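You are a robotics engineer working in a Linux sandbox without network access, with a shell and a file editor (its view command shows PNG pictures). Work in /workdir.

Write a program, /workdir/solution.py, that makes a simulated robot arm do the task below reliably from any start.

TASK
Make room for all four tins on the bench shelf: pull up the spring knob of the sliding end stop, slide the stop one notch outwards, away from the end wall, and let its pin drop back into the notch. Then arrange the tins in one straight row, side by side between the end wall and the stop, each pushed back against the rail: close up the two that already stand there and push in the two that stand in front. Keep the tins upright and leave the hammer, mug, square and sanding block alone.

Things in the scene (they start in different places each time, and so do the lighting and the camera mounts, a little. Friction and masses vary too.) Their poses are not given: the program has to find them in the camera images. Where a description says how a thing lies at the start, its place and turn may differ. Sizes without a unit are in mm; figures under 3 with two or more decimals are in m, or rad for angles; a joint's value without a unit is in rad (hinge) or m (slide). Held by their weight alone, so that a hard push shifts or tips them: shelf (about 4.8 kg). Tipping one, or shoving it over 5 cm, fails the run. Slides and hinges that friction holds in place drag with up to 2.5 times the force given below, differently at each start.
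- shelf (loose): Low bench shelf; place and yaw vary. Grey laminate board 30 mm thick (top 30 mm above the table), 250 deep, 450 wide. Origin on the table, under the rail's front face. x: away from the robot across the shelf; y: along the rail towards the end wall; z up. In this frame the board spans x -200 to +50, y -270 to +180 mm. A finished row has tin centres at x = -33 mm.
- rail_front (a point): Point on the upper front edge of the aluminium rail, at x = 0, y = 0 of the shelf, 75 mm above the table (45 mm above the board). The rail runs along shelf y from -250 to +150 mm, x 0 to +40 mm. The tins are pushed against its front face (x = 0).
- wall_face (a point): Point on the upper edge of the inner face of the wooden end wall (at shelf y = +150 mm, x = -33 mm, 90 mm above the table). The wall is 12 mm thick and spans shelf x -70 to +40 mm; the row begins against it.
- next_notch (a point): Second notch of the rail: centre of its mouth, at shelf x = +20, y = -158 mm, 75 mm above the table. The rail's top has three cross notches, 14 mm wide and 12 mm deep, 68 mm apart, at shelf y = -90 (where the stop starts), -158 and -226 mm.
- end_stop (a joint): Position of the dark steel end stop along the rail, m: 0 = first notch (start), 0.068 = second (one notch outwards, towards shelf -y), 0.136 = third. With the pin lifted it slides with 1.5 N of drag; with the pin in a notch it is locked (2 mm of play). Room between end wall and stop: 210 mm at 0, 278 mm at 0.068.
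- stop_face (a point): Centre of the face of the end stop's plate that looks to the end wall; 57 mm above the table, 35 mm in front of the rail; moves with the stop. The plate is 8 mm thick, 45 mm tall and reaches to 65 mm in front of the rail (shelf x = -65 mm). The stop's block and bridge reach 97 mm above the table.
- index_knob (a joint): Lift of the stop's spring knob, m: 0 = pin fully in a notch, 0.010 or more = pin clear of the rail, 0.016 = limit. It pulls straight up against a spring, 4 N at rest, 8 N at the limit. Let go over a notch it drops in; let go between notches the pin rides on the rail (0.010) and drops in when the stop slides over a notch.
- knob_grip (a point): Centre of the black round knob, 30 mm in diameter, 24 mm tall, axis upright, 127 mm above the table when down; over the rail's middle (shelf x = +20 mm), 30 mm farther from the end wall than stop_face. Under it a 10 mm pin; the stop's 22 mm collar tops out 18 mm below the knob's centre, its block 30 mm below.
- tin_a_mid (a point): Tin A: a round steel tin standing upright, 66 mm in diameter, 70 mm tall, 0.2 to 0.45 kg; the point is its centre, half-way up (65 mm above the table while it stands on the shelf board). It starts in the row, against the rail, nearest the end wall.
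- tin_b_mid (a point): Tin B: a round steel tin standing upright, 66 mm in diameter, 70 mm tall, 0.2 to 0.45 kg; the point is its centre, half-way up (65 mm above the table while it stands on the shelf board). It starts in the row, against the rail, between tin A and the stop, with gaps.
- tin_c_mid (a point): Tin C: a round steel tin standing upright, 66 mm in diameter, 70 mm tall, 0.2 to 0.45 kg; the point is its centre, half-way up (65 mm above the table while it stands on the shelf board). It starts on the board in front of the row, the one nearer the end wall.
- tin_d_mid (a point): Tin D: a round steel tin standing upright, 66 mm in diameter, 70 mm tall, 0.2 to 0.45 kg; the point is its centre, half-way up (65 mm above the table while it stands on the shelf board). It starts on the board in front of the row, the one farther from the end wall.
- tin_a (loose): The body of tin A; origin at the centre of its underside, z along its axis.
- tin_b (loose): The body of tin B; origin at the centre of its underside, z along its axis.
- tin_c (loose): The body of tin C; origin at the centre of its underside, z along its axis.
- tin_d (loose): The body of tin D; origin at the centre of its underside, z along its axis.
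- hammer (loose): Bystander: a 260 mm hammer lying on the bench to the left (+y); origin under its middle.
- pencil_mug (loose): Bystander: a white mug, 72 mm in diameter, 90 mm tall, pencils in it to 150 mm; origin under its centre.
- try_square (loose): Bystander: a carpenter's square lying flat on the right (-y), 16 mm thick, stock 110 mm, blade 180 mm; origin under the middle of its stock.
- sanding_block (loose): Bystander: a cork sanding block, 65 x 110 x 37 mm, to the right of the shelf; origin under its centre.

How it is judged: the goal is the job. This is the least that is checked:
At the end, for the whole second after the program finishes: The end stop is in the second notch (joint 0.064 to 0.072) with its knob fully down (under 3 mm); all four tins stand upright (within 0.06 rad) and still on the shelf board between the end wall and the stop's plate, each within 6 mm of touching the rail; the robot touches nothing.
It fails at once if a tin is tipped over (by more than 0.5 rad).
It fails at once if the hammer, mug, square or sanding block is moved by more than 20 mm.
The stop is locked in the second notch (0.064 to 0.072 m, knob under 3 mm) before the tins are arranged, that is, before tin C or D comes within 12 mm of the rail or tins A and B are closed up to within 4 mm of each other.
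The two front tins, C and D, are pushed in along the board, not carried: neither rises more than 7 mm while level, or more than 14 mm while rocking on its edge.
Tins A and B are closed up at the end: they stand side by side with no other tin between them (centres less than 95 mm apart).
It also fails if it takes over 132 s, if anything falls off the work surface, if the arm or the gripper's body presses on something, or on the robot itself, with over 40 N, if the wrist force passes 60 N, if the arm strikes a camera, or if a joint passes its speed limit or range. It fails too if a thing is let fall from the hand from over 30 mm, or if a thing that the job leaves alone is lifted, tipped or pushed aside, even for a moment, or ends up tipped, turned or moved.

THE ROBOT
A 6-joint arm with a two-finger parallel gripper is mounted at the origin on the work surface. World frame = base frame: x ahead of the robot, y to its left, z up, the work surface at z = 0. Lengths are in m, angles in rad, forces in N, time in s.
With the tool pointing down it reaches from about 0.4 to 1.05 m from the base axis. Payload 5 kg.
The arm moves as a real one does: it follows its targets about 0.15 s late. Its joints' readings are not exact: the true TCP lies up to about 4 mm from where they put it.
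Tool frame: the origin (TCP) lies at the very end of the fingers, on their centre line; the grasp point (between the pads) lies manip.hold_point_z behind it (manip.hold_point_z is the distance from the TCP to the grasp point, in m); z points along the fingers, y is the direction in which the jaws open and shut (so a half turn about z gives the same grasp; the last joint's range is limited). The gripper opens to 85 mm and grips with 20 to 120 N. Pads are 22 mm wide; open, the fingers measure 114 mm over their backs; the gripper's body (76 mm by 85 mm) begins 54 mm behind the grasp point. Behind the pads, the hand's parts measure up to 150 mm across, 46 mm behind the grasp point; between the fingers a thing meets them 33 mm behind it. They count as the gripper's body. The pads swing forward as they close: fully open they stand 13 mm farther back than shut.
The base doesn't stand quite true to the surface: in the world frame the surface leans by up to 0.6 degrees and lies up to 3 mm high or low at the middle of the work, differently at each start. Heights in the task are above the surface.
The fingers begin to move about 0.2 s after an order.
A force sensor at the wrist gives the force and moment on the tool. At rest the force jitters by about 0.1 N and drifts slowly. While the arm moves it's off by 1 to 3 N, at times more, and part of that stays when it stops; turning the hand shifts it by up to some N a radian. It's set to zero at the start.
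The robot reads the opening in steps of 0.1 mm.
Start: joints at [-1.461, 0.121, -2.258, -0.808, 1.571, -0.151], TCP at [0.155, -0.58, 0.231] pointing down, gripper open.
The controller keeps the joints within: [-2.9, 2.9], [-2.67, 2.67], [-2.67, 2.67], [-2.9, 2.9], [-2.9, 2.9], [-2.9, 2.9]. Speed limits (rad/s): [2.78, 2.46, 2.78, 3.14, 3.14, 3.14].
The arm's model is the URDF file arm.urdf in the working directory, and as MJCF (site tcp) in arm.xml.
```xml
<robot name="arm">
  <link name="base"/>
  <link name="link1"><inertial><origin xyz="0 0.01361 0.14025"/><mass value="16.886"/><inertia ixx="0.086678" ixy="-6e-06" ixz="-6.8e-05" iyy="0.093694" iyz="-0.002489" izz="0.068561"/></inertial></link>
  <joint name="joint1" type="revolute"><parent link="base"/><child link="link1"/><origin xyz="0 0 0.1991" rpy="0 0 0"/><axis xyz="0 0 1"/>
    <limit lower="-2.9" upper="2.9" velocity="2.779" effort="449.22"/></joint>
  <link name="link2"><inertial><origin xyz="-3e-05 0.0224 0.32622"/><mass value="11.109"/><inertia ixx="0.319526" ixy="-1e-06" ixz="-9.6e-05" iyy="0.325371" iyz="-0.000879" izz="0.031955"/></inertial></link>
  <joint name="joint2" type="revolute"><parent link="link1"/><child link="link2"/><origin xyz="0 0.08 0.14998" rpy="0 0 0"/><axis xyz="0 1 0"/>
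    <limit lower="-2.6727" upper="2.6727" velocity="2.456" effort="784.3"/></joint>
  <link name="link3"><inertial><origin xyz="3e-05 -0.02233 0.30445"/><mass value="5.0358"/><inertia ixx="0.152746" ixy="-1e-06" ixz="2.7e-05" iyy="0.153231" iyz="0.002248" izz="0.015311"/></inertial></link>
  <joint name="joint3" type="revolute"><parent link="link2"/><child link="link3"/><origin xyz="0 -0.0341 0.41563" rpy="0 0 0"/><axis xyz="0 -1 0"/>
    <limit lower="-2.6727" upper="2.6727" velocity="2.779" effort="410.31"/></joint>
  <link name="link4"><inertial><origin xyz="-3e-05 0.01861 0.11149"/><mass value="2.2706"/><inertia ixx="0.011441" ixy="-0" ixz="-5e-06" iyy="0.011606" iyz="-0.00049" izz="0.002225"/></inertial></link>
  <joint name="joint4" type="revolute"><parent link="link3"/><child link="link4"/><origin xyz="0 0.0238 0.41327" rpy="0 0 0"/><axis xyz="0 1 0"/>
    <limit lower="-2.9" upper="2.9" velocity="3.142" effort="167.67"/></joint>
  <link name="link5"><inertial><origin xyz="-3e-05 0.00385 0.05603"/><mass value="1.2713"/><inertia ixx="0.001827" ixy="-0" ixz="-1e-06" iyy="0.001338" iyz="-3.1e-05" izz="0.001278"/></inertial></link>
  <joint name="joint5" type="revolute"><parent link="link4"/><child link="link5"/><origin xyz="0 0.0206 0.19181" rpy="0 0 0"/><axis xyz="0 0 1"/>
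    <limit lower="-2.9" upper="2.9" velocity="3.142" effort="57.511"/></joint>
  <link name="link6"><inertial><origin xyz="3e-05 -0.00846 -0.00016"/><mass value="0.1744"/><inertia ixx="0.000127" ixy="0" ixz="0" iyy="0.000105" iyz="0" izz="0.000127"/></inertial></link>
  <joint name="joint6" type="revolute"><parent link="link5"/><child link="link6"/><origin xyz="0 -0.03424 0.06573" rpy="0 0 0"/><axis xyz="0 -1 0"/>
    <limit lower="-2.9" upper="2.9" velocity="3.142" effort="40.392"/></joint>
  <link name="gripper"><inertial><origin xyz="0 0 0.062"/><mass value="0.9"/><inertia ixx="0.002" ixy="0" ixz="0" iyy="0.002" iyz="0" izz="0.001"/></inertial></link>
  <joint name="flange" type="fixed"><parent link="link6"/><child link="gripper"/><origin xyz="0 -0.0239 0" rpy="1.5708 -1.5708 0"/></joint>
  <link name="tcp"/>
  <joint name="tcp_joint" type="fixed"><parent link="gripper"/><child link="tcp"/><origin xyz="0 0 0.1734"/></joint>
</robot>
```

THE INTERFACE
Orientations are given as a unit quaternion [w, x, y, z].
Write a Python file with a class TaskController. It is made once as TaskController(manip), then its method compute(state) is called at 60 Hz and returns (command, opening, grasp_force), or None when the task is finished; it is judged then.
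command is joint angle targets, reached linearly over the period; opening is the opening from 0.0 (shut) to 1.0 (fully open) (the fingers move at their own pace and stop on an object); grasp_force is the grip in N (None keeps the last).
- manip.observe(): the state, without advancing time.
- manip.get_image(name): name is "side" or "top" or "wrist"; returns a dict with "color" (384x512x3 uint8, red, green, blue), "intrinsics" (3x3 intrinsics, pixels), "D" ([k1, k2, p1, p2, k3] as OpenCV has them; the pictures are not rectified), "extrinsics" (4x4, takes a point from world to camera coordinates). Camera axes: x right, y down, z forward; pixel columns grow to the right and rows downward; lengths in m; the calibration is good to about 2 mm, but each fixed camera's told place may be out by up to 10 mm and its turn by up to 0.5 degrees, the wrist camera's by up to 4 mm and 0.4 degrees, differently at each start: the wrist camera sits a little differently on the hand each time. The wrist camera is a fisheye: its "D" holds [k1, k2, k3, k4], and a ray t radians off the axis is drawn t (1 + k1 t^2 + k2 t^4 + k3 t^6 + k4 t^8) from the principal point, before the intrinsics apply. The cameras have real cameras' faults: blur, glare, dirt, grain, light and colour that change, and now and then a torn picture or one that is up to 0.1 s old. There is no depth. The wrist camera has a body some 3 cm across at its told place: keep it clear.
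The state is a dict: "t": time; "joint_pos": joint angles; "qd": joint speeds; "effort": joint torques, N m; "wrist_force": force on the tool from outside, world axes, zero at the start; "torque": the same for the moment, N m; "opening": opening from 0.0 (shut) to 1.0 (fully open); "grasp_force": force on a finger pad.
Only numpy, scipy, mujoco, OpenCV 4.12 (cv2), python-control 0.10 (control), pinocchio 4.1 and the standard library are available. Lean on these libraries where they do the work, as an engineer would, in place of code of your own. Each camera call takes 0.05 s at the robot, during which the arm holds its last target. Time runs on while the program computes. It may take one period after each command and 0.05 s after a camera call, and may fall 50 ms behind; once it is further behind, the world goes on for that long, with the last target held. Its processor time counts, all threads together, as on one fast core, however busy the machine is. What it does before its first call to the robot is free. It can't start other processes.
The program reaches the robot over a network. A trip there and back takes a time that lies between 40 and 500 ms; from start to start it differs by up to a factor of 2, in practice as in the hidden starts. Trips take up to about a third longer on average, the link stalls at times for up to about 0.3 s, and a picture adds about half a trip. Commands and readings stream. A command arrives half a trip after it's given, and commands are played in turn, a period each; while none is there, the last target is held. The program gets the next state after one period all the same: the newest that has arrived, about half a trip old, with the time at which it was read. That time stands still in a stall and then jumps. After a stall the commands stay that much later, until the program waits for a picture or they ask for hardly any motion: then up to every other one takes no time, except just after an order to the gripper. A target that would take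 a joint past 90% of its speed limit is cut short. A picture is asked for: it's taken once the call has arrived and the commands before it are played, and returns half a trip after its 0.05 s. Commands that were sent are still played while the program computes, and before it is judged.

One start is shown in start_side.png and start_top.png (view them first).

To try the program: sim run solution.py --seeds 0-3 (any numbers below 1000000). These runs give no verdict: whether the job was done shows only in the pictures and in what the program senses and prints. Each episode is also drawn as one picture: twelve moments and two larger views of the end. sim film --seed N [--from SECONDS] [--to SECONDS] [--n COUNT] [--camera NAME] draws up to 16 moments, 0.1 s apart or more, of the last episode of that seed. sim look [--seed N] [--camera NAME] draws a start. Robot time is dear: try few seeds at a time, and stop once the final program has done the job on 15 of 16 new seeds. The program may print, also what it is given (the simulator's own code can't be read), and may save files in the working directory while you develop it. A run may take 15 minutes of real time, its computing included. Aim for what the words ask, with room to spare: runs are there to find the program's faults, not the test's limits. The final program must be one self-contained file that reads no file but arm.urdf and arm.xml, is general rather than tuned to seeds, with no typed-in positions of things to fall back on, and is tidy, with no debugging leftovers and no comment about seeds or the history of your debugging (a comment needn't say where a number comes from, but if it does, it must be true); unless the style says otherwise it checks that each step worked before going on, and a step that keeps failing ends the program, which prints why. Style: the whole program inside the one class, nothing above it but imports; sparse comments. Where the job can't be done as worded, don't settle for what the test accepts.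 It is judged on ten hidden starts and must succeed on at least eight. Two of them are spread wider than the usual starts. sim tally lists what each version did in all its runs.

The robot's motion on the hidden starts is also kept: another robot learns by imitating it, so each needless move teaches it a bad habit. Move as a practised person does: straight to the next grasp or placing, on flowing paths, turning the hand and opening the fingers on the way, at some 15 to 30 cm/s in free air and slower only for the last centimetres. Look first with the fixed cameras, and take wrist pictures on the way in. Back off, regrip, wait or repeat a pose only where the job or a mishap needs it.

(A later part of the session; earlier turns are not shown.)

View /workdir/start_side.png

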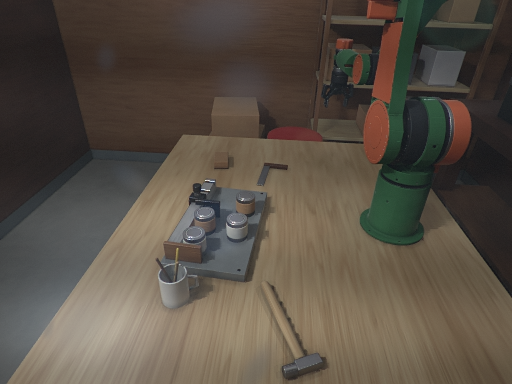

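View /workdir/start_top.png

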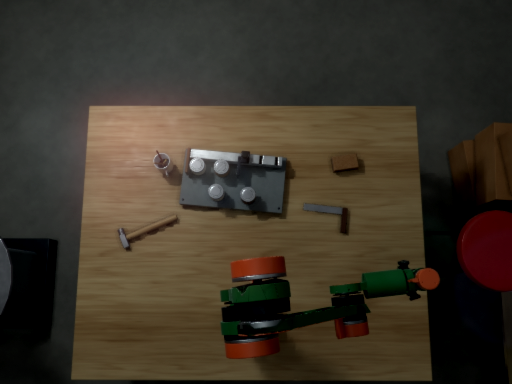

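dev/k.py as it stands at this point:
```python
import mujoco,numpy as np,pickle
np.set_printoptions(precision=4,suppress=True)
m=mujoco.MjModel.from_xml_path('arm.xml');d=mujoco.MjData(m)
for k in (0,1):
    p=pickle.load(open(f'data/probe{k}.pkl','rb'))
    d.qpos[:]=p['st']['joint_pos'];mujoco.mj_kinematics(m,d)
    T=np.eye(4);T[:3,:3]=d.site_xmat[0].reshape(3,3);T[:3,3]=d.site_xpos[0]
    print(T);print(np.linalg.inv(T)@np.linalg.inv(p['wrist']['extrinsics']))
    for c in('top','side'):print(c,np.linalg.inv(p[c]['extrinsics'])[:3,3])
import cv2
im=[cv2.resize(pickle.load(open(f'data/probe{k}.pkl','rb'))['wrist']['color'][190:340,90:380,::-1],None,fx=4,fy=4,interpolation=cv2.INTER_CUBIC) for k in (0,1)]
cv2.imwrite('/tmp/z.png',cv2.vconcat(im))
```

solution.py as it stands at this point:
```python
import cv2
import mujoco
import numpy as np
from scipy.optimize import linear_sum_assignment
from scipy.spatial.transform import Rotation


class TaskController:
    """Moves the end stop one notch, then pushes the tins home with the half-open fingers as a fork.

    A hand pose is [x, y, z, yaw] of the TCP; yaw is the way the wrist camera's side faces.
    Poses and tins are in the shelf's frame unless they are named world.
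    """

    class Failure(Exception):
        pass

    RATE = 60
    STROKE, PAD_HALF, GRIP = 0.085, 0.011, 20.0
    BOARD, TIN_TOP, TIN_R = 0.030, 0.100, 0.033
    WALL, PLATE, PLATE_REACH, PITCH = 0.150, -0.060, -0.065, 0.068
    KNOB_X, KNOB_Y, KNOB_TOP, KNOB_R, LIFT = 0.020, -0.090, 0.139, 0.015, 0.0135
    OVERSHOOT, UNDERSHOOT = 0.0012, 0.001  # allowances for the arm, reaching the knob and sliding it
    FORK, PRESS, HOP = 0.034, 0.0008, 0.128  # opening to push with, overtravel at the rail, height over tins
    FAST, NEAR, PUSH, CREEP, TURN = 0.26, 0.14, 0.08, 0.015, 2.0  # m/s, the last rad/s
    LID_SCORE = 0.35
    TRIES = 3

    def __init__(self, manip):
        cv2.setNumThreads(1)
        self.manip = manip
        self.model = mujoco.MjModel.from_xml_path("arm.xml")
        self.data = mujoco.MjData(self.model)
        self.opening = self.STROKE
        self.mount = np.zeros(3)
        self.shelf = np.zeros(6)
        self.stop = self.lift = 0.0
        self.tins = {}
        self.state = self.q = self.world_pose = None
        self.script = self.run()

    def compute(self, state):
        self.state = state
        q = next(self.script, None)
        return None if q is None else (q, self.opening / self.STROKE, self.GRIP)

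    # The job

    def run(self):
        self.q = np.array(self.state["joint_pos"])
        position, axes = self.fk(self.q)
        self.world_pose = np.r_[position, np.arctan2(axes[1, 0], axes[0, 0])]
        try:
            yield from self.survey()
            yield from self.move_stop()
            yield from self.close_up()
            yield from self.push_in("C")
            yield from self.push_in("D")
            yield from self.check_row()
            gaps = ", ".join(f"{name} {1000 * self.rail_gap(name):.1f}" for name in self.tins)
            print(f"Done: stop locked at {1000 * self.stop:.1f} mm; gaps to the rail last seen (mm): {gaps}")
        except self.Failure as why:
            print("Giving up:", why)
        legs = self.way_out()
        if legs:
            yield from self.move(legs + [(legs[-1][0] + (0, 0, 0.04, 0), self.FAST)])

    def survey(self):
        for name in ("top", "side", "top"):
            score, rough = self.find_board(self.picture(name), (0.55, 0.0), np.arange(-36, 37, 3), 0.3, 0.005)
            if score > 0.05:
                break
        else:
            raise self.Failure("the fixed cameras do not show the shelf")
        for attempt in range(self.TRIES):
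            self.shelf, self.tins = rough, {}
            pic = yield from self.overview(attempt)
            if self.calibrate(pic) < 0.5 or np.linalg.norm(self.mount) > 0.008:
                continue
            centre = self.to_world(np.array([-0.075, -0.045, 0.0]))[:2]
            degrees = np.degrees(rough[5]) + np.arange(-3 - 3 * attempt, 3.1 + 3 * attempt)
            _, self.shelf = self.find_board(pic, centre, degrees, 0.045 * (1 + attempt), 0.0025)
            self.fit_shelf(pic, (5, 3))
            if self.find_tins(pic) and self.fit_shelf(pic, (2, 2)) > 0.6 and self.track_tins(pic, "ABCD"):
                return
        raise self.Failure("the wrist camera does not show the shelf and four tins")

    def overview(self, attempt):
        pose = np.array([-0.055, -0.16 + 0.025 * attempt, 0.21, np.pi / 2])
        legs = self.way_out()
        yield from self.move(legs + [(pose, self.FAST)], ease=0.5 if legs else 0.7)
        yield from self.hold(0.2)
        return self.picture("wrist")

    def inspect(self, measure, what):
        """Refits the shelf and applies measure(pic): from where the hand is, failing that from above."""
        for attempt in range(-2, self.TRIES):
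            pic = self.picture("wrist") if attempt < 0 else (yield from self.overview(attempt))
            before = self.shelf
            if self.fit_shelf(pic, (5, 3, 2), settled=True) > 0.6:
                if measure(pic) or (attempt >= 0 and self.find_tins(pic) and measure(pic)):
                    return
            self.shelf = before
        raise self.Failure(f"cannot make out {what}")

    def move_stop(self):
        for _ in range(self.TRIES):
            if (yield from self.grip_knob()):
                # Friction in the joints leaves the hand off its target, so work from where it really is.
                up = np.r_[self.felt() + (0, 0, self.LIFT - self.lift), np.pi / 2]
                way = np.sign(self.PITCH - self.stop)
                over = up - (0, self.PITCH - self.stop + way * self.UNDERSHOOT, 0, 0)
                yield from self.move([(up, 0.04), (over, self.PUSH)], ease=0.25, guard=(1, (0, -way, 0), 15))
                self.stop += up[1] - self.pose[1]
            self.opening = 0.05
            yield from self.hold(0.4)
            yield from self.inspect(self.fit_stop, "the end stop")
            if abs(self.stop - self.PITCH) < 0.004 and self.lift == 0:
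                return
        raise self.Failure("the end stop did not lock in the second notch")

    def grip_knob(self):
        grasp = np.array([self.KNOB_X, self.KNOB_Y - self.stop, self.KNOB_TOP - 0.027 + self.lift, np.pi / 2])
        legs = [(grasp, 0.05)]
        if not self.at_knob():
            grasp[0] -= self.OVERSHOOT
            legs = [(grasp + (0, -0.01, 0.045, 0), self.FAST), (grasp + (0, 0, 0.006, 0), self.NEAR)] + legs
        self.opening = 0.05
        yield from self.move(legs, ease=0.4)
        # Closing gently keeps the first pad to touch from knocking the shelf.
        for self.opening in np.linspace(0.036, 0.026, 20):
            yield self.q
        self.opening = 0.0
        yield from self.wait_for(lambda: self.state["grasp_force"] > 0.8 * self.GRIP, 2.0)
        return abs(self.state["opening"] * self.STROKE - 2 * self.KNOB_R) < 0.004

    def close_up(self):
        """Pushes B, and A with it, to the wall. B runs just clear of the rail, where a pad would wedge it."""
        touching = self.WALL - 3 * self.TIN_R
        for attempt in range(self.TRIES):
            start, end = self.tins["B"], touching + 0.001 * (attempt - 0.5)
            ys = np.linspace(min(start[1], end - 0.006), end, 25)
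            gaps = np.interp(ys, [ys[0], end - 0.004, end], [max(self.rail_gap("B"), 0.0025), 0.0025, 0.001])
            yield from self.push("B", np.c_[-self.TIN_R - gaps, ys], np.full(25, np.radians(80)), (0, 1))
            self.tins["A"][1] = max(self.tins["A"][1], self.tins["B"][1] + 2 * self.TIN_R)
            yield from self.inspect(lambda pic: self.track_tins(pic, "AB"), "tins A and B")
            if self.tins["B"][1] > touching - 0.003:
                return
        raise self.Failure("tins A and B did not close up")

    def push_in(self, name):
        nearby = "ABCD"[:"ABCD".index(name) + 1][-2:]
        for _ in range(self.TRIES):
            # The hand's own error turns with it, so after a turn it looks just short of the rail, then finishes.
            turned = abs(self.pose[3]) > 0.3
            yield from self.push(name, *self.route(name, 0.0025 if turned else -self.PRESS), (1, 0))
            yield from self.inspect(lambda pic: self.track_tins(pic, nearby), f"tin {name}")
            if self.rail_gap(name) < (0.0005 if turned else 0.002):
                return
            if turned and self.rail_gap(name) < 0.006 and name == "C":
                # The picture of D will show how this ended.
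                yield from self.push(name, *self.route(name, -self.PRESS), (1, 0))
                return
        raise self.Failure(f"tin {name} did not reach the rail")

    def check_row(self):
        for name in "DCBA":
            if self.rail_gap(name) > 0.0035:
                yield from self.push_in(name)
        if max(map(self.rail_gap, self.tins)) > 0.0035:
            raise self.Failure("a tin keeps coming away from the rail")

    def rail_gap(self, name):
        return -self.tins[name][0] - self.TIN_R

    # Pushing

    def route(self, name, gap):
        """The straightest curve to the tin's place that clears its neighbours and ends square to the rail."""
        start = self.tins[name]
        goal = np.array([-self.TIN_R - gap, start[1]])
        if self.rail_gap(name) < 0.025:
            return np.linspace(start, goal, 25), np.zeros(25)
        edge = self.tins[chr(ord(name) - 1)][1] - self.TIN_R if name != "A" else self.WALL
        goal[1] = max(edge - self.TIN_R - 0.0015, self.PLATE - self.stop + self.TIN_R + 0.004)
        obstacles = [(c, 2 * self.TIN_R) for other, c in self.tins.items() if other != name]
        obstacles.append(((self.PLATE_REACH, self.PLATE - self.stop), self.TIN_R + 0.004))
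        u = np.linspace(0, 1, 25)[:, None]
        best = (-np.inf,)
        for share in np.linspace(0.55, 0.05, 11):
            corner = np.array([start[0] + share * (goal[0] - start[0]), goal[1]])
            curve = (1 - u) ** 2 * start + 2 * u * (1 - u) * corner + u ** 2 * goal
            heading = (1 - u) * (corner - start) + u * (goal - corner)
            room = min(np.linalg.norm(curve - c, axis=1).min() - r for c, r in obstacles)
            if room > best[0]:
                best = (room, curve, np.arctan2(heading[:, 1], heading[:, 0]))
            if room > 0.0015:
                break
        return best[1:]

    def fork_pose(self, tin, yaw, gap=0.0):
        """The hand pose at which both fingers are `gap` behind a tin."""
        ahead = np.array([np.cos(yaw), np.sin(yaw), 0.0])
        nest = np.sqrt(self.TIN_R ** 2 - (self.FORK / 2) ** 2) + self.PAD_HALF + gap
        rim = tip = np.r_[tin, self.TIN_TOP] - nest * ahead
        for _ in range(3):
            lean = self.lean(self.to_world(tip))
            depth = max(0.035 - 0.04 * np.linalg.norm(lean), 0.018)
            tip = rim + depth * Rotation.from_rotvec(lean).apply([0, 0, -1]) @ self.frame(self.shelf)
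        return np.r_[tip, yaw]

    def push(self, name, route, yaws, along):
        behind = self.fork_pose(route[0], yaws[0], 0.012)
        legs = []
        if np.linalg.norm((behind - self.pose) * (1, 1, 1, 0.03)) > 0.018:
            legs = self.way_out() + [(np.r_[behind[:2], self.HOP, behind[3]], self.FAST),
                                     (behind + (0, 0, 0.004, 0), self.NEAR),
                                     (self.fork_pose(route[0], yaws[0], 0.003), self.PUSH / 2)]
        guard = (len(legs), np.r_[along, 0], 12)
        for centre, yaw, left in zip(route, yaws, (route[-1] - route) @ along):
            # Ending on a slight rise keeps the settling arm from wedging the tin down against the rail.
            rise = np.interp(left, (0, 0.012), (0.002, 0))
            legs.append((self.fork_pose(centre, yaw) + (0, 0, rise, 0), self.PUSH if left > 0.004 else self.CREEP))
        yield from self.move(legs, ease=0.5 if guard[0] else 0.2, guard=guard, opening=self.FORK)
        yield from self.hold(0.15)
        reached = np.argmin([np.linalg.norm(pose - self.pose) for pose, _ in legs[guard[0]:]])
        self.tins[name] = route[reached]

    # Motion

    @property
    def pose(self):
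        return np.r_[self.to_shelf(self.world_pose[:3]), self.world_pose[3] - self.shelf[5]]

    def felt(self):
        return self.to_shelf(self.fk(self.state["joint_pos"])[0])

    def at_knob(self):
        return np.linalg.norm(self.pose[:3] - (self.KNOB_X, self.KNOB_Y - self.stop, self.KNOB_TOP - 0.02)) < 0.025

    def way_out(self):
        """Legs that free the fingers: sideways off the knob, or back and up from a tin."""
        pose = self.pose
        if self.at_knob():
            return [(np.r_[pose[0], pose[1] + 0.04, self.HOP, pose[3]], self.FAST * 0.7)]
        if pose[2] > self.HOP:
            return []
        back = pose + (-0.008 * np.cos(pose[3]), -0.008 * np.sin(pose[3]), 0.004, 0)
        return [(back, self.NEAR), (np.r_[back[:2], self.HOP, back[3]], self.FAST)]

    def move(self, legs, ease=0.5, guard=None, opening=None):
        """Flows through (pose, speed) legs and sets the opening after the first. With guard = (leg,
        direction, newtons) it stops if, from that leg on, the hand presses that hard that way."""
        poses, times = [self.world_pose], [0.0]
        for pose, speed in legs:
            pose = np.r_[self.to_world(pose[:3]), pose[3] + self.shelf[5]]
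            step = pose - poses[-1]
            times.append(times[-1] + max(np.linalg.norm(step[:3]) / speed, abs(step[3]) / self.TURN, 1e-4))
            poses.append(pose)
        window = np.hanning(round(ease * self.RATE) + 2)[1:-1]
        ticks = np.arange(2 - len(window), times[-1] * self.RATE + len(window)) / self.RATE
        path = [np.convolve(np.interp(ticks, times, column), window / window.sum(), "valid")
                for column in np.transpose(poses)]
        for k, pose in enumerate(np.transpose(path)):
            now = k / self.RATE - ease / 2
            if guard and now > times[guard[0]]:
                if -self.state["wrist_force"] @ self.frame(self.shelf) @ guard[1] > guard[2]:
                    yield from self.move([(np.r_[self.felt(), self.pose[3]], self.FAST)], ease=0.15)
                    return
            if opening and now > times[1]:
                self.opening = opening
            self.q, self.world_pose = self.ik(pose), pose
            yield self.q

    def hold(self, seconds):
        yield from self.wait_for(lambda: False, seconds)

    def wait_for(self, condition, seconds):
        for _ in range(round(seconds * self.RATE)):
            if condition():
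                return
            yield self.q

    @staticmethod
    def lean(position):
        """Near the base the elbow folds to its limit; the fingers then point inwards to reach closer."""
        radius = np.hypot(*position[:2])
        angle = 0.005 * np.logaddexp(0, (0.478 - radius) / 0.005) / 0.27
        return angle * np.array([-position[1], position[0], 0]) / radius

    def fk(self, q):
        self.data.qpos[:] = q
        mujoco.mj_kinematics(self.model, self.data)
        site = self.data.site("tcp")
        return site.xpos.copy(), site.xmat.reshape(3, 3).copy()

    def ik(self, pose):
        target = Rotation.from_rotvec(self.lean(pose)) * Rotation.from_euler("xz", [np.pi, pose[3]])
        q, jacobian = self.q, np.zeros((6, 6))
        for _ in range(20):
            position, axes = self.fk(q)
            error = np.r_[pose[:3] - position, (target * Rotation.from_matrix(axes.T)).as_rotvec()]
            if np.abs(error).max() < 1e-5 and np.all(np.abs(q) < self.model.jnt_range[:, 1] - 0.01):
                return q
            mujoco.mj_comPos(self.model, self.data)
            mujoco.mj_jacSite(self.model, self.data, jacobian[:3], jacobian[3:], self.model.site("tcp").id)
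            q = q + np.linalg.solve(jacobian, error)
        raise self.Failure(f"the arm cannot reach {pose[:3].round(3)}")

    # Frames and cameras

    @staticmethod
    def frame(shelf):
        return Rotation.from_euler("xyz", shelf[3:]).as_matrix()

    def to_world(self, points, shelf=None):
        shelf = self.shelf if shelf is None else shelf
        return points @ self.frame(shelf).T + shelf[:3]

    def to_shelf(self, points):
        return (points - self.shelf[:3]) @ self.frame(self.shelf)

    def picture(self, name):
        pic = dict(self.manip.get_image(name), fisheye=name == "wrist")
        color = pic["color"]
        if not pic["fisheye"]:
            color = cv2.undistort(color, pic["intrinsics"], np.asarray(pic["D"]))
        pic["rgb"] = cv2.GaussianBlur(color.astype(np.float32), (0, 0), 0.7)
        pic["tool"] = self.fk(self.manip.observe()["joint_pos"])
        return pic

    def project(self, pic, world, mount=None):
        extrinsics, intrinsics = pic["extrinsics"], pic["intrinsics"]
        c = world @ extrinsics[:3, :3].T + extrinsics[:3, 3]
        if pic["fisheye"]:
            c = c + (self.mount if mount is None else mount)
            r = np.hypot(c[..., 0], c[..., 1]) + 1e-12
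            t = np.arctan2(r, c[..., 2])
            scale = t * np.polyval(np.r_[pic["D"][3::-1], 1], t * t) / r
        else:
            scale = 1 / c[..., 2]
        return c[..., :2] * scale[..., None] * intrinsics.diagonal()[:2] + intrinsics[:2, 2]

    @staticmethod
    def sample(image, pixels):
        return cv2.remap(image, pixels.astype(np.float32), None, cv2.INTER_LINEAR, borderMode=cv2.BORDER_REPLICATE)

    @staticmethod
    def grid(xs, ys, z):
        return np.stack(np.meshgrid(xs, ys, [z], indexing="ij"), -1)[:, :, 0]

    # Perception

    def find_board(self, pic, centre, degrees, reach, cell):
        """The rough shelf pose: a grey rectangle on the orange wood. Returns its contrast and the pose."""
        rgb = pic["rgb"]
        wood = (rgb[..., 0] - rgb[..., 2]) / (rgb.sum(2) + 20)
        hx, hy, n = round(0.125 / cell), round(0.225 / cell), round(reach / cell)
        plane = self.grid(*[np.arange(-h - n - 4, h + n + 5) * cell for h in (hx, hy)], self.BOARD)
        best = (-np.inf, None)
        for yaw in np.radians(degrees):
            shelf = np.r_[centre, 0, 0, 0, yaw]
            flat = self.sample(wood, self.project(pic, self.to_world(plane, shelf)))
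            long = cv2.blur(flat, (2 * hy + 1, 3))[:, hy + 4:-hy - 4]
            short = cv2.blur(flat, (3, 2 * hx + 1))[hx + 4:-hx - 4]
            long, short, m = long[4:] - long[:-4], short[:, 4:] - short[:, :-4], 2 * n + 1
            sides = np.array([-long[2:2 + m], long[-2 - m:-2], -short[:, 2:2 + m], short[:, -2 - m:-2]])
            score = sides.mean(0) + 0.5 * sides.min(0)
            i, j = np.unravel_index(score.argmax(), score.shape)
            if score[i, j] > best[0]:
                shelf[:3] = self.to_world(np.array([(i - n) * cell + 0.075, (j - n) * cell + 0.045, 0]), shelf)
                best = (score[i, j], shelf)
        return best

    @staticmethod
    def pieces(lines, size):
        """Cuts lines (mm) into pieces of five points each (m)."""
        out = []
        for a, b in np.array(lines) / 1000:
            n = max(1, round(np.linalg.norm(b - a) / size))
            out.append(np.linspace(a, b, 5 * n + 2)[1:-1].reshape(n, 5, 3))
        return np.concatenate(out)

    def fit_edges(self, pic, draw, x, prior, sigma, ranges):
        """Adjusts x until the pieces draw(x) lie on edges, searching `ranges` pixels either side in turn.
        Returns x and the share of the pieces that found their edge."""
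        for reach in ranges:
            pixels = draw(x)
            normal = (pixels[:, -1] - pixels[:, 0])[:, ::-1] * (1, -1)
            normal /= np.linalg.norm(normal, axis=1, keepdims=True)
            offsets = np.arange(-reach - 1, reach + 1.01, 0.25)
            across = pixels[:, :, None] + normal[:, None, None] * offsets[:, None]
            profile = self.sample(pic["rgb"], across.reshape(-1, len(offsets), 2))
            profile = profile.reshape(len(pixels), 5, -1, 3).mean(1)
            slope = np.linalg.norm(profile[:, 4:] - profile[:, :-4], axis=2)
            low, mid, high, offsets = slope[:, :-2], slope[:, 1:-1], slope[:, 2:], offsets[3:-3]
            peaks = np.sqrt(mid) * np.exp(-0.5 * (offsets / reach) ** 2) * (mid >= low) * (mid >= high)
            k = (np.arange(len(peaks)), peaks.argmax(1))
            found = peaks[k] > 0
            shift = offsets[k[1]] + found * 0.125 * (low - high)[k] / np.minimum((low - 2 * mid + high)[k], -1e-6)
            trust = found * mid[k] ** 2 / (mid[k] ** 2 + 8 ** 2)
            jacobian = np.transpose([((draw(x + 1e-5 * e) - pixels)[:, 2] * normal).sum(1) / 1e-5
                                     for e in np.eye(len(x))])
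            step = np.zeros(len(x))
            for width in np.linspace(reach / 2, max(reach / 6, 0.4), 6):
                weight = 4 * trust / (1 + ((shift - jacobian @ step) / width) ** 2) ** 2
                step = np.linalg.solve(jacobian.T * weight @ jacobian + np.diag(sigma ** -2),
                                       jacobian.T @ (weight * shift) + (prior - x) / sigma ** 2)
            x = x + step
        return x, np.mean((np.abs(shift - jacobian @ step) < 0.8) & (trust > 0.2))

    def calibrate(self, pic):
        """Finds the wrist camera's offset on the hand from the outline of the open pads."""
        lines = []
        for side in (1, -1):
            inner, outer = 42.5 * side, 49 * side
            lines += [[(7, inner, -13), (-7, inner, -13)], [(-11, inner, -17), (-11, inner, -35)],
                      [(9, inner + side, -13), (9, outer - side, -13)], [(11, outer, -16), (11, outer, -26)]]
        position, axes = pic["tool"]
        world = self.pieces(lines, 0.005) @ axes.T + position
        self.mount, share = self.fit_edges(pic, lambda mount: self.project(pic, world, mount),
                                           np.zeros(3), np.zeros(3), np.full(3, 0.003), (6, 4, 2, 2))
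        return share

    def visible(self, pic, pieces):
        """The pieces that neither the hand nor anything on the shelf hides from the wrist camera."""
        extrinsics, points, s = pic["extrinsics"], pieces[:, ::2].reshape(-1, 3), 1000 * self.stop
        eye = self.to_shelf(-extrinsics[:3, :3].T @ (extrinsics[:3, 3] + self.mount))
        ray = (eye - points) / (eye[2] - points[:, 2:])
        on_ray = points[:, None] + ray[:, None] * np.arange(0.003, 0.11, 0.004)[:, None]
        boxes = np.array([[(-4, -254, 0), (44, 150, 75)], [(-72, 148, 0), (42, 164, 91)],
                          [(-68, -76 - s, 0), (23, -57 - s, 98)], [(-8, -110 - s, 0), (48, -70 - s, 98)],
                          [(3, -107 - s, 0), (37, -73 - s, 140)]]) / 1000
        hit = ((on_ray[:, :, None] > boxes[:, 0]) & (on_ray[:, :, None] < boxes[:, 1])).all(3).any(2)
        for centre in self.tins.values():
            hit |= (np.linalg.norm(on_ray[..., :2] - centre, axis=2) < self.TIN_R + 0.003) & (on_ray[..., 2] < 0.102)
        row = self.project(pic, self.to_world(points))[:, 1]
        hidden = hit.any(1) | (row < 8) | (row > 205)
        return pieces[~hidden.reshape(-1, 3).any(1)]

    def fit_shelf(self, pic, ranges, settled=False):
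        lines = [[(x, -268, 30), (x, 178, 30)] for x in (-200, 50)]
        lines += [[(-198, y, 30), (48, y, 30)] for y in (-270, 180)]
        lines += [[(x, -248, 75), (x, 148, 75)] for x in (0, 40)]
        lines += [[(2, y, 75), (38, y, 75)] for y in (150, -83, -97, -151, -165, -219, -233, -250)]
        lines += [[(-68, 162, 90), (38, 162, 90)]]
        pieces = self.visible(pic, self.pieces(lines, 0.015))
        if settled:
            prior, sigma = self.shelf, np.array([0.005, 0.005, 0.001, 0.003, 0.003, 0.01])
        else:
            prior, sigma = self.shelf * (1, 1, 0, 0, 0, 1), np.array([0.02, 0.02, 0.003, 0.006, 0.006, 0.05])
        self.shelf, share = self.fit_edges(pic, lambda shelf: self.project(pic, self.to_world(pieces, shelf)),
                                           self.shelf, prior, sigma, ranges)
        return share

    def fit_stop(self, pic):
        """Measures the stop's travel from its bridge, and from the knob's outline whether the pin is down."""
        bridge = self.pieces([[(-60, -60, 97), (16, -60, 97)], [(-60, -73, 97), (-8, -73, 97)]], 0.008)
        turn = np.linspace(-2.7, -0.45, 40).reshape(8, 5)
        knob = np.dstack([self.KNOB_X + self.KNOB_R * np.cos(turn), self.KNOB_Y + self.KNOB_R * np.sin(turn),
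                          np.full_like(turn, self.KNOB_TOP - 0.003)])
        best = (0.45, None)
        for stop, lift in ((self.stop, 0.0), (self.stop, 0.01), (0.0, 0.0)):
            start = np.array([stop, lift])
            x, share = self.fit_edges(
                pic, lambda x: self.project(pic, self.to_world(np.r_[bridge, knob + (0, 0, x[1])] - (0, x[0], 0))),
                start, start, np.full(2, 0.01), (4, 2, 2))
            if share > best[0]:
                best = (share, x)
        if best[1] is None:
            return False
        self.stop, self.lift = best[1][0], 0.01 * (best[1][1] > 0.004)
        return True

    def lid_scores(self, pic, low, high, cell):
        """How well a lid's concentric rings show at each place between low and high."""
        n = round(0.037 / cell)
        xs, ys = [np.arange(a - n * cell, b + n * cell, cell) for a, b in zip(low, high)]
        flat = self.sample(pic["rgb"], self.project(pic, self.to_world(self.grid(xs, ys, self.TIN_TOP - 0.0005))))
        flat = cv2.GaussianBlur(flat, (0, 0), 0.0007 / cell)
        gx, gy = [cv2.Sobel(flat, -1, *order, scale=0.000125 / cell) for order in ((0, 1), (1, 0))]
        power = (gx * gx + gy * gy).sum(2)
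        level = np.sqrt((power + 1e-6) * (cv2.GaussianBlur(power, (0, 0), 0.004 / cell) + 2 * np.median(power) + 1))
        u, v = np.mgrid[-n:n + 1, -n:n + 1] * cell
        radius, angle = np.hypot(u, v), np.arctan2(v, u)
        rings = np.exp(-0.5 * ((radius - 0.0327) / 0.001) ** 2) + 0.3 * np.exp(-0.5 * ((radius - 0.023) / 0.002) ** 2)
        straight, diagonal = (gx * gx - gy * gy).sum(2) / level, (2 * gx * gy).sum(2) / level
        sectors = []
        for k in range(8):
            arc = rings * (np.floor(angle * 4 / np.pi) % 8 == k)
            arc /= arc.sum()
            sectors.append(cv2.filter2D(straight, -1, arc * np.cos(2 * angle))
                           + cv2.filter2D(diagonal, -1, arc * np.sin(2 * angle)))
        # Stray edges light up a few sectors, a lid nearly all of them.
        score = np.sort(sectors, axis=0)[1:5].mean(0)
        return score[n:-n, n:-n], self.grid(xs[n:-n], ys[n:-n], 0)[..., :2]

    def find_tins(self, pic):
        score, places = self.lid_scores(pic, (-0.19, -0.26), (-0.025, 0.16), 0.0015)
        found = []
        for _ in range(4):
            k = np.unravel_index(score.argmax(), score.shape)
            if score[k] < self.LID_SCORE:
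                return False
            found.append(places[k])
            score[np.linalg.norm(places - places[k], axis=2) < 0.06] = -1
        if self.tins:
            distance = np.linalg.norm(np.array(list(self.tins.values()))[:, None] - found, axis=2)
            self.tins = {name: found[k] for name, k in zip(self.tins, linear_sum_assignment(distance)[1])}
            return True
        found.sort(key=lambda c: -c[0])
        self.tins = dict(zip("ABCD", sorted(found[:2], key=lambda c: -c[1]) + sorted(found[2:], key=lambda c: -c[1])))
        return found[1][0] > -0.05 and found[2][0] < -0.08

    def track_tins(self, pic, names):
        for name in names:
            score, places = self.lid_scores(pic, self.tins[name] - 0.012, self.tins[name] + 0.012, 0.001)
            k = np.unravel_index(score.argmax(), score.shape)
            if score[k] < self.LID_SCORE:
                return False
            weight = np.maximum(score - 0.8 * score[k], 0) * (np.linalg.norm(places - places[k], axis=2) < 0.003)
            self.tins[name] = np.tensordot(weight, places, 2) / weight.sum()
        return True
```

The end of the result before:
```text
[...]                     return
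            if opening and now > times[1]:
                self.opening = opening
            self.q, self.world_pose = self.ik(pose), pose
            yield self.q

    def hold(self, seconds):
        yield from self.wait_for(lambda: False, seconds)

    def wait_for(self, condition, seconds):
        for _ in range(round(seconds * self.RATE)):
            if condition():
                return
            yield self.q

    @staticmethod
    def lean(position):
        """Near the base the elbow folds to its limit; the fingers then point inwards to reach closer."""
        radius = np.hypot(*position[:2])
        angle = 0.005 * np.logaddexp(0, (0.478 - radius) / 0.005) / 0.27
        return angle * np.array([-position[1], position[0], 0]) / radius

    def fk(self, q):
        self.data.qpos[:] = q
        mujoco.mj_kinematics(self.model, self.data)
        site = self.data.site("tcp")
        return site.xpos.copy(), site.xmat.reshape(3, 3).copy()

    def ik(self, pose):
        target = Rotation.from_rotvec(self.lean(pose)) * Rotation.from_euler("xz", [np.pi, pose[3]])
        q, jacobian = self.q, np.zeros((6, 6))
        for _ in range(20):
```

```bash
cd /workdir; python - <<'E'
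s=open('solution.py').read()
s=s.replace('''        for self.opening in np.linspace(0.036, 0.026, 20):
            yield self.q
''','''        for opening in np.linspace(0.036, 0.026, 20):
            self.opening = opening
            yield self.q
''')
open('solution.py','w').write(s)
E
md5sum solution.py; sim run solution.py --seeds 1000-1003; sim run solution.py --seeds 1004-1007
```

```text
bbad25481af02501c17af3432c7efb0b  solution.py
seed 1000: ran (24.72 s, 0.11 s of it while the program computed)
  peaks (forces smoothed over 0.04 s; joint_speed as a share of its limit): {'wrist_N': 25.55, 'joint_speed': 0.7}
  printed:
    Done: stop locked at 70.2 mm; gaps to the rail last seen (mm): A 1.7, B 0.1, C -0.1, D 0.2
seed 1001: ran (24.82 s, 0.17 s of it while the program computed)
  peaks (forces smoothed over 0.04 s; joint_speed as a share of its limit): {'wrist_N': 13.38, 'joint_speed': 0.64}
  printed:
    Done: stop locked at 70.2 mm; gaps to the rail last seen (mm): A 0.0, B 1.1, C 0.5, D 0.6
seed 1002: ran (25.0 s, 0.11 s of it while the program computed)
  peaks (forces smoothed over 0.04 s; joint_speed as a share of its limit): {'wrist_N': 24.76, 'joint_speed': 0.69}
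  printed:
    Done: stop locked at 67.2 mm; gaps to the rail last seen (mm): A 1.8, B -0.6, C -0.4, D 0.5
seed 1003: ran (25.97 s, 0.18 s of it while the program computed)
  peaks (forces smoothed over 0.04 s; joint_speed as a share of its limit): {'wrist_N': 12.82, 'joint_speed': 0.66}
  printed:
    Done: stop locked at 71.0 mm; gaps to the rail last seen (mm): A 1.6, B 2.9, C 1.6, D 1.4
seed 1000 drawn, picture: /workdir/pics/film_23_1000.png
seed 1001 drawn, picture: /workdir/pics/film_23_1001.png
seed 1002 drawn, picture: /workdir/pics/film_23_1002.png
seed 1003 drawn, picture: /workdir/pics/film_23_1003.png
4 run
seed 1004: ran (25.06 s, 0.12 s of it while the program computed)
  peaks (forces smoothed over 0.04 s; joint_speed as a share of its limit): {'wrist_N': 21.97, 'joint_speed': 0.68}
  printed:
    Done: stop locked at 69.0 mm; gaps to the rail last seen (mm): A 1.3, B 1.1, C 0.6, D 0.5
seed 1005: ran (25.73 s, 0.12 s of it while the program computed)
  peaks (forces smoothed over 0.04 s; joint_speed as a share of its limit): {'wrist_N': 21.14, 'joint_speed': 0.69}
  printed:
    Done: stop locked at 69.4 mm; gaps to the rail last seen (mm): A 1.6, B 0.2, C 0.4, D 0.6
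seed 1006: ran (23.98 s, 0.11 s of it while the program computed)
  peaks (forces smoothed over 0.04 s; joint_speed as a share of its limit): {'wrist_N': 18.77, 'joint_speed': 0.66}
  printed:
    Done: stop locked at 68.6 mm; gaps to the rail last seen (mm): A 1.3, B 0.1, C -0.1, D 0.0
seed 1007: ran (25.41 s, 0.17 s of it while the program computed)
  peaks (forces smoothed over 0.04 s; joint_speed as a share of its limit): {'wrist_N': 23.7, 'joint_speed': 0.68}
  printed:
    Done: stop locked at 68.5 mm; gaps to the rail last seen (mm): A 2.8, B 0.7, C 0.6, D 0.3
seed 1004 drawn, picture: /workdir/pics/film_27_1004.png
seed 1005 drawn, picture: /workdir/pics/film_27_1005.png
seed 1006 drawn, picture: /workdir/pics/film_27_1006.png
seed 1007 drawn, picture: /workdir/pics/film_27_1007.png
4 run
```

```bash
cd /workdir; cat > dev/ends.py <<'E'
import sys,glob,cv2
o=[]
for k in sys.argv[1:]:
    f=cv2.imread(glob.glob(f'pics/film_*_{k}.png')[-1]);w=cv2.resize(f[795:965,140:440],None,fx=2,fy=2,interpolation=cv2.INTER_CUBIC);t=cv2.resize(f[800:1010,700:1080],(380,210));t=cv2.copyMakeBorder(t,65,65,0,0,0)
    cv2.putText(w,k,(5,22),0,.7,(0,255,255),2);o.append(cv2.hconcat([w,t]))
cv2.imwrite('/tmp/z.png',cv2.vconcat([cv2.hconcat(o[i:i+2]) for i in range(0,len(o),2)]))
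E
python dev/ends.py $(seq 1000 1007)
```

View /tmp/z.png

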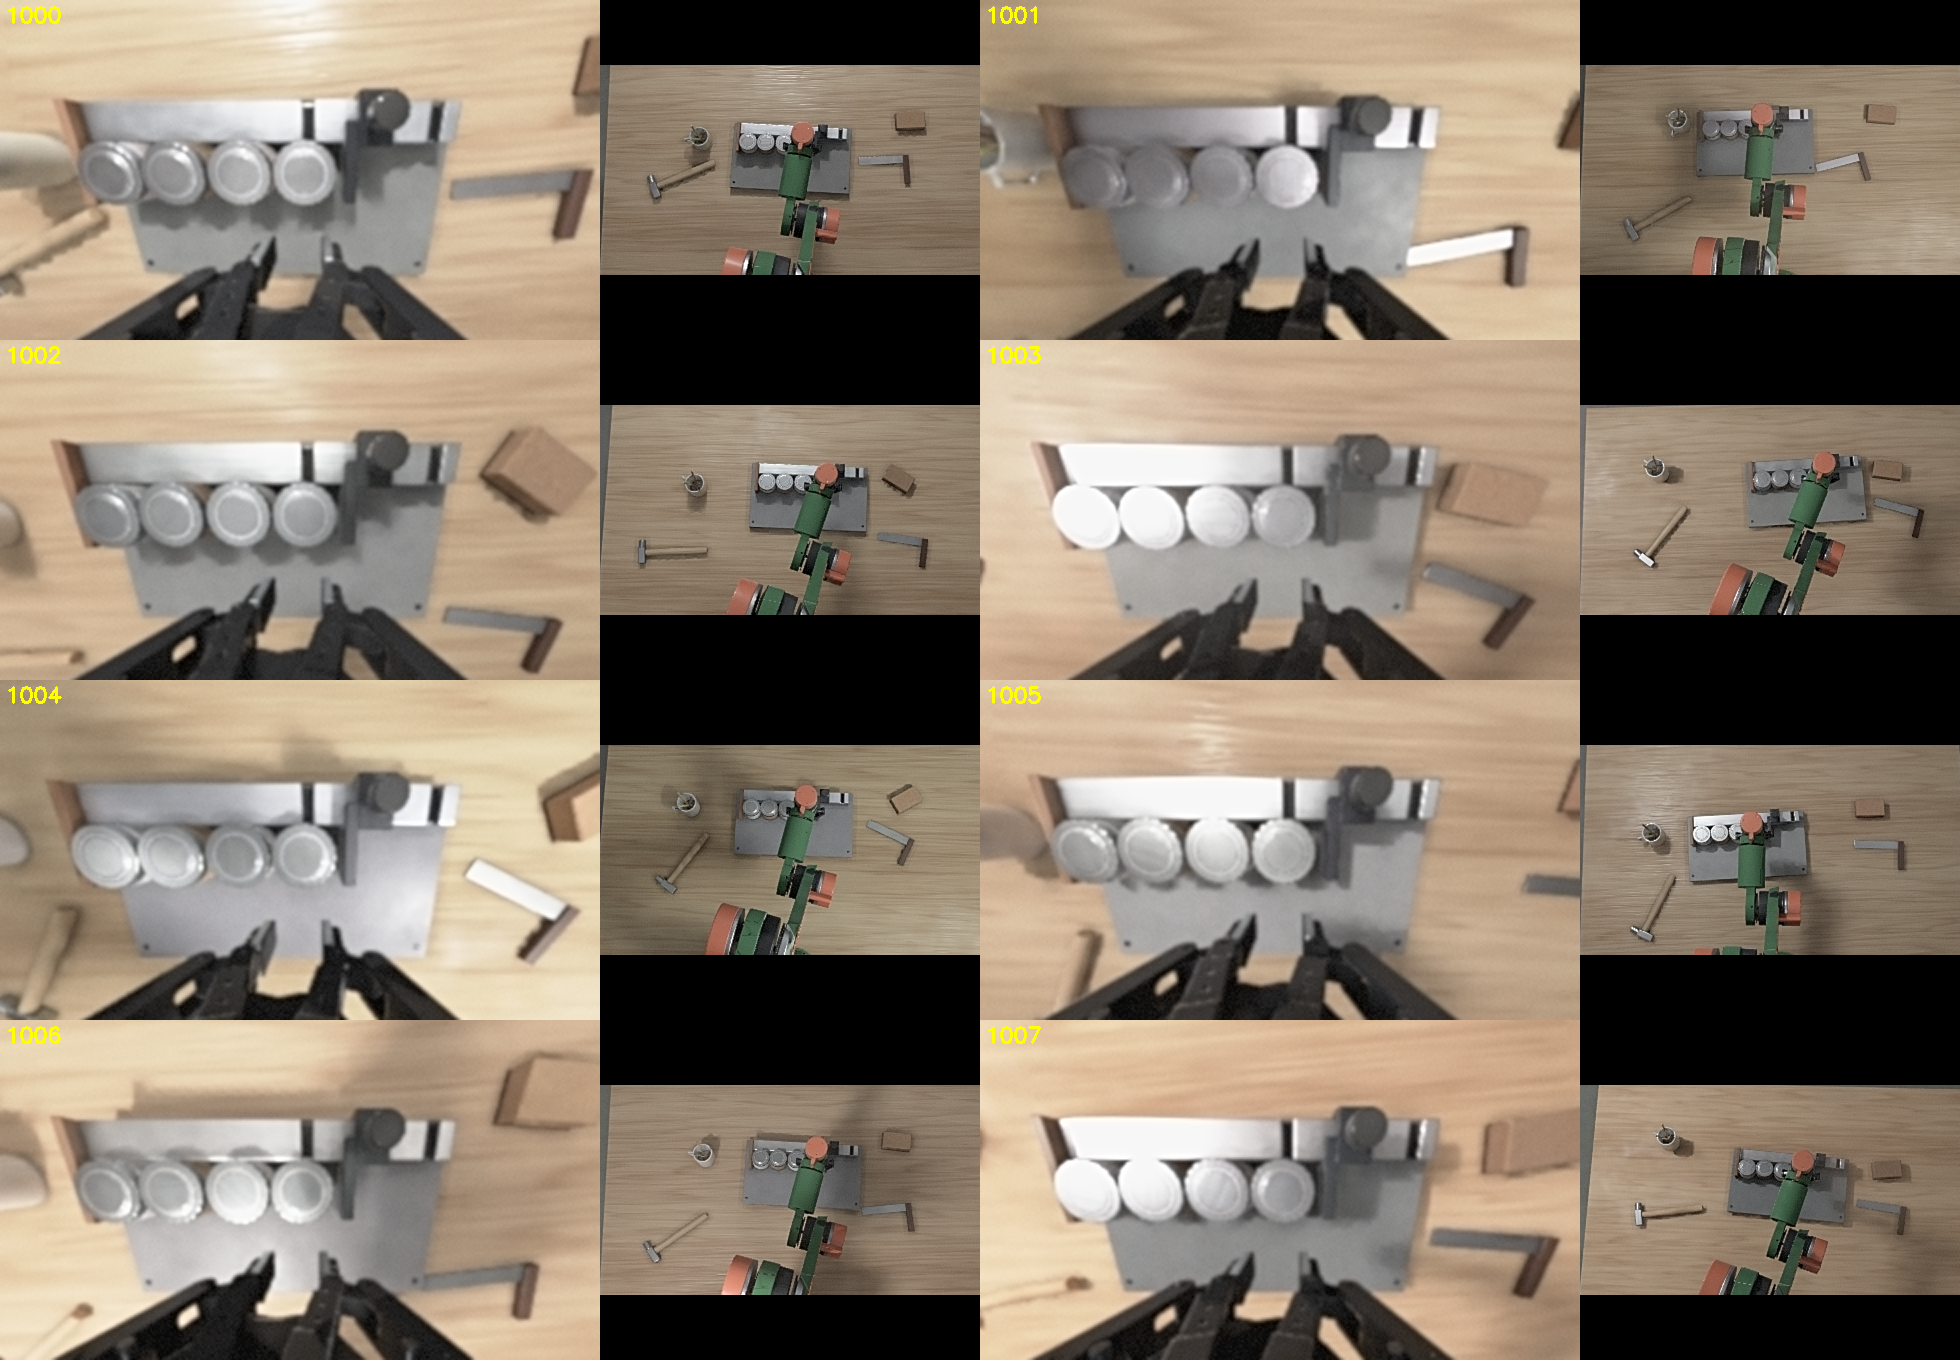

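```bash
cd /workdir; sim run solution.py --seeds 1008-1011 | grep -v drawn; sim run solution.py --seeds 1012-1015 | grep -v drawn; python dev/ends.py $(seq 1008 1015); md5sum solution.py; sim tally solution.py
```

View /tmp/z.png

```text
seed 1008: ran (27.12 s, 0.15 s of it while the program computed)
  peaks (forces smoothed over 0.04 s; joint_speed as a share of its limit): {'wrist_N': 15.27, 'joint_speed': 0.69}
  printed:
    Done: stop locked at 67.3 mm; gaps to the rail last seen (mm): A 0.7, B -0.5, C 0.2, D -0.5
seed 1009: ran (24.09 s, 0.14 s of it while the program computed)
  peaks (forces smoothed over 0.04 s; joint_speed as a share of its limit): {'wrist_N': 14.57, 'joint_speed': 0.62}
  printed:
    Done: stop locked at 68.0 mm; gaps to the rail last seen (mm): A 1.0, B 0.7, C 0.8, D 1.0
seed 1010: ran (26.71 s, 0.14 s of it while the program computed)
  peaks (forces smoothed over 0.04 s; joint_speed as a share of its limit): {'wrist_N': 12.29, 'joint_speed': 0.76}
  printed:
    Done: stop locked at 67.9 mm; gaps to the rail last seen (mm): A 0.9, B -0.6, C 0.6, D 0.6
seed 1011: ran (26.55 s, 0.11 s of it while the program computed)
  peaks (forces smoothed over 0.04 s; joint_speed as a share of its limit): {'wrist_N': 30.05, 'joint_speed': 0.69}
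  printed:
    Done: stop locked at 69.3 mm; gaps to the rail last seen (mm): A 2.4, B -0.6, C 0.5, D 0.8
4 run
seed 1012: ran (24.41 s, 0.14 s of it while the program computed)
  peaks (forces smoothed over 0.04 s; joint_speed as a share of its limit): {'wrist_N': 12.96, 'joint_speed': 0.66}
  printed:
    Done: stop locked at 70.7 mm; gaps to the rail last seen (mm): A 1.9, B 1.7, C 0.8, D 0.7
seed 1013: ran (26.1 s, 0.15 s of it while the program computed)
  peaks (forces smoothed over 0.04 s; joint_speed as a share of its limit): {'wrist_N': 22.58, 'joint_speed': 0.68}
  printed:
    Done: stop locked at 67.8 mm; gaps to the rail last seen (mm): A 1.2, B -0.2, C -0.4, D 0.4
seed 1014: ran (24.36 s, 0.14 s of it while the program computed)
  peaks (forces smoothed over 0.04 s; joint_speed as a share of its limit): {'wrist_N': 14.45, 'joint_speed': 0.68}
  printed:
    Done: stop locked at 67.3 mm; gaps to the rail last seen (mm): A 0.6, B 0.3, C -0.2, D 0.1
seed 1015: ran (26.72 s, 0.14 s of it while the program computed)
  peaks (forces smoothed over 0.04 s; joint_speed as a share of its limit): {'wrist_N': 23.19, 'joint_speed': 0.69}
  printed:
    Done: stop locked at 69.7 mm; gaps to the rail last seen (mm): A 3.4, B 0.3, C -0.3, D -0.0
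4 run
bbad25481af02501c17af3432c7efb0b  solution.py
version 1, dev/probe.py: 2 runs, on seeds 0-1; peak wrist force 0 N, highest fall 0 mm, largest shift of a thing to be left alone 0 mm
version 2, dev/probe2.py: 2 runs, on seeds 6,9; peak wrist force 1 N, highest fall 0 mm, largest shift of a thing to be left alone 0 mm
version 3, dev/logged.py: 1 runs, on seeds 9; peak wrist force 40 N, highest fall 0 mm, largest shift of a thing to be left alone 0 mm
version 4, dev/logged.py: 2 runs, on seeds 2,6; peak wrist force 64 N, highest fall 0 mm, largest shift of a thing to be left alone 0 mm
version 5, dev/logged.py: 3 runs, on seeds 2,4,8; peak wrist force 37 N, highest fall 0 mm, largest shift of a thing to be left alone 0 mm
version 6, dev/logged.py: 3 runs, on seeds 2,8,11; peak wrist force 32 N, highest fall 0 mm, largest shift of a thing to be left alone 0 mm
version 7, dev/faulty.py: 1 runs, on seeds 2; peak wrist force 32 N, highest fall 0 mm, largest shift of a thing to be left alone 0 mm
version 8, dev/logged.py: 5 runs, on seeds 34,37,41,49,64; peak wrist force 24 N, highest fall 0 mm, largest shift of a thing to be left alone 0 mm
version 9, solution.py as it stands: 16 runs, on seeds 1000-1015; peak wrist force 30 N, highest fall 0 mm, largest shift of a thing to be left alone 0 mm
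```

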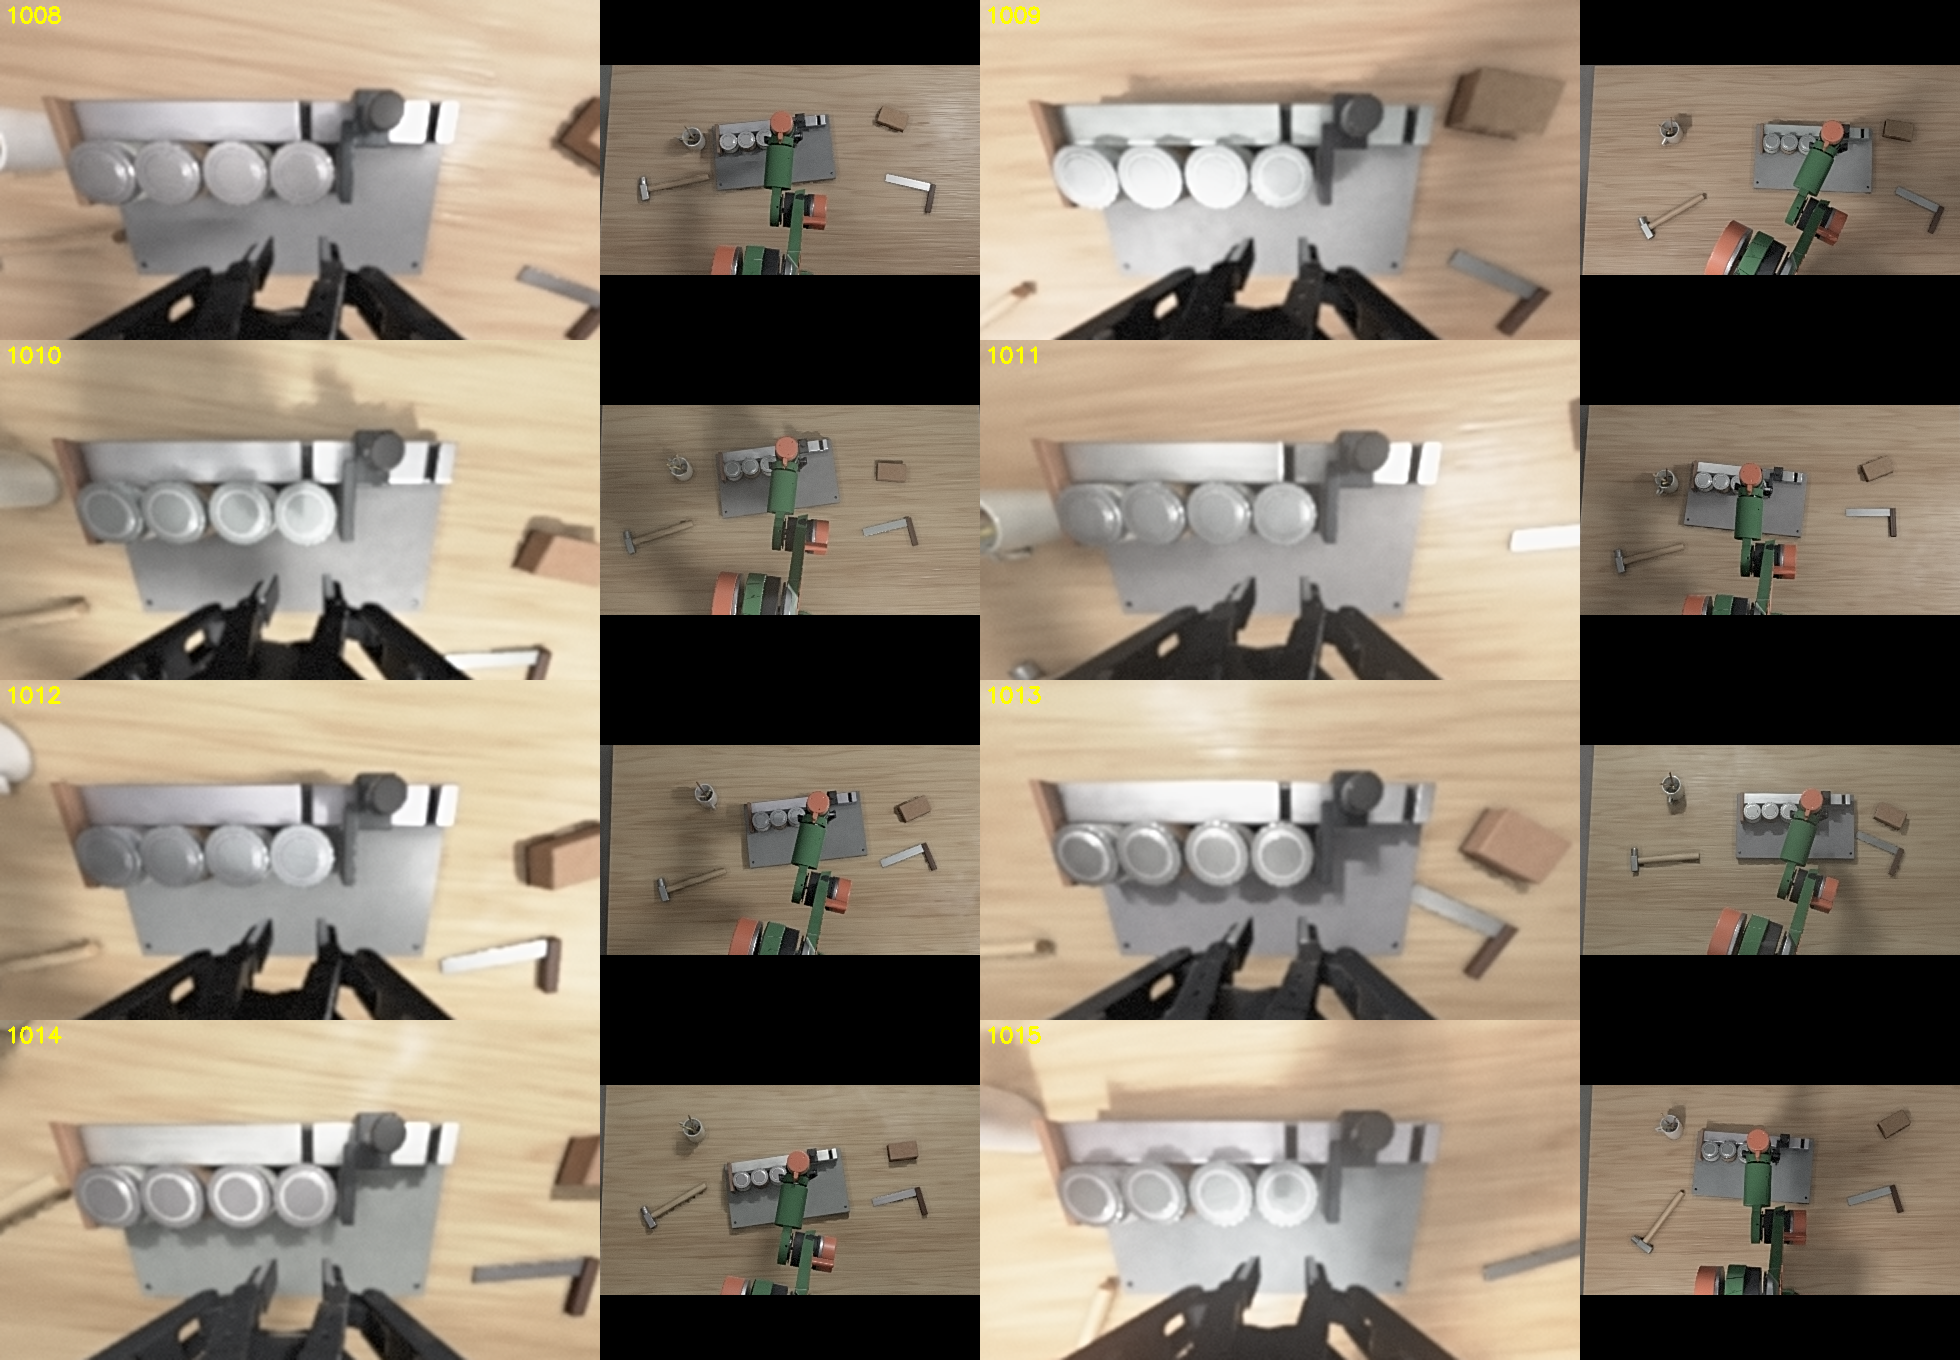

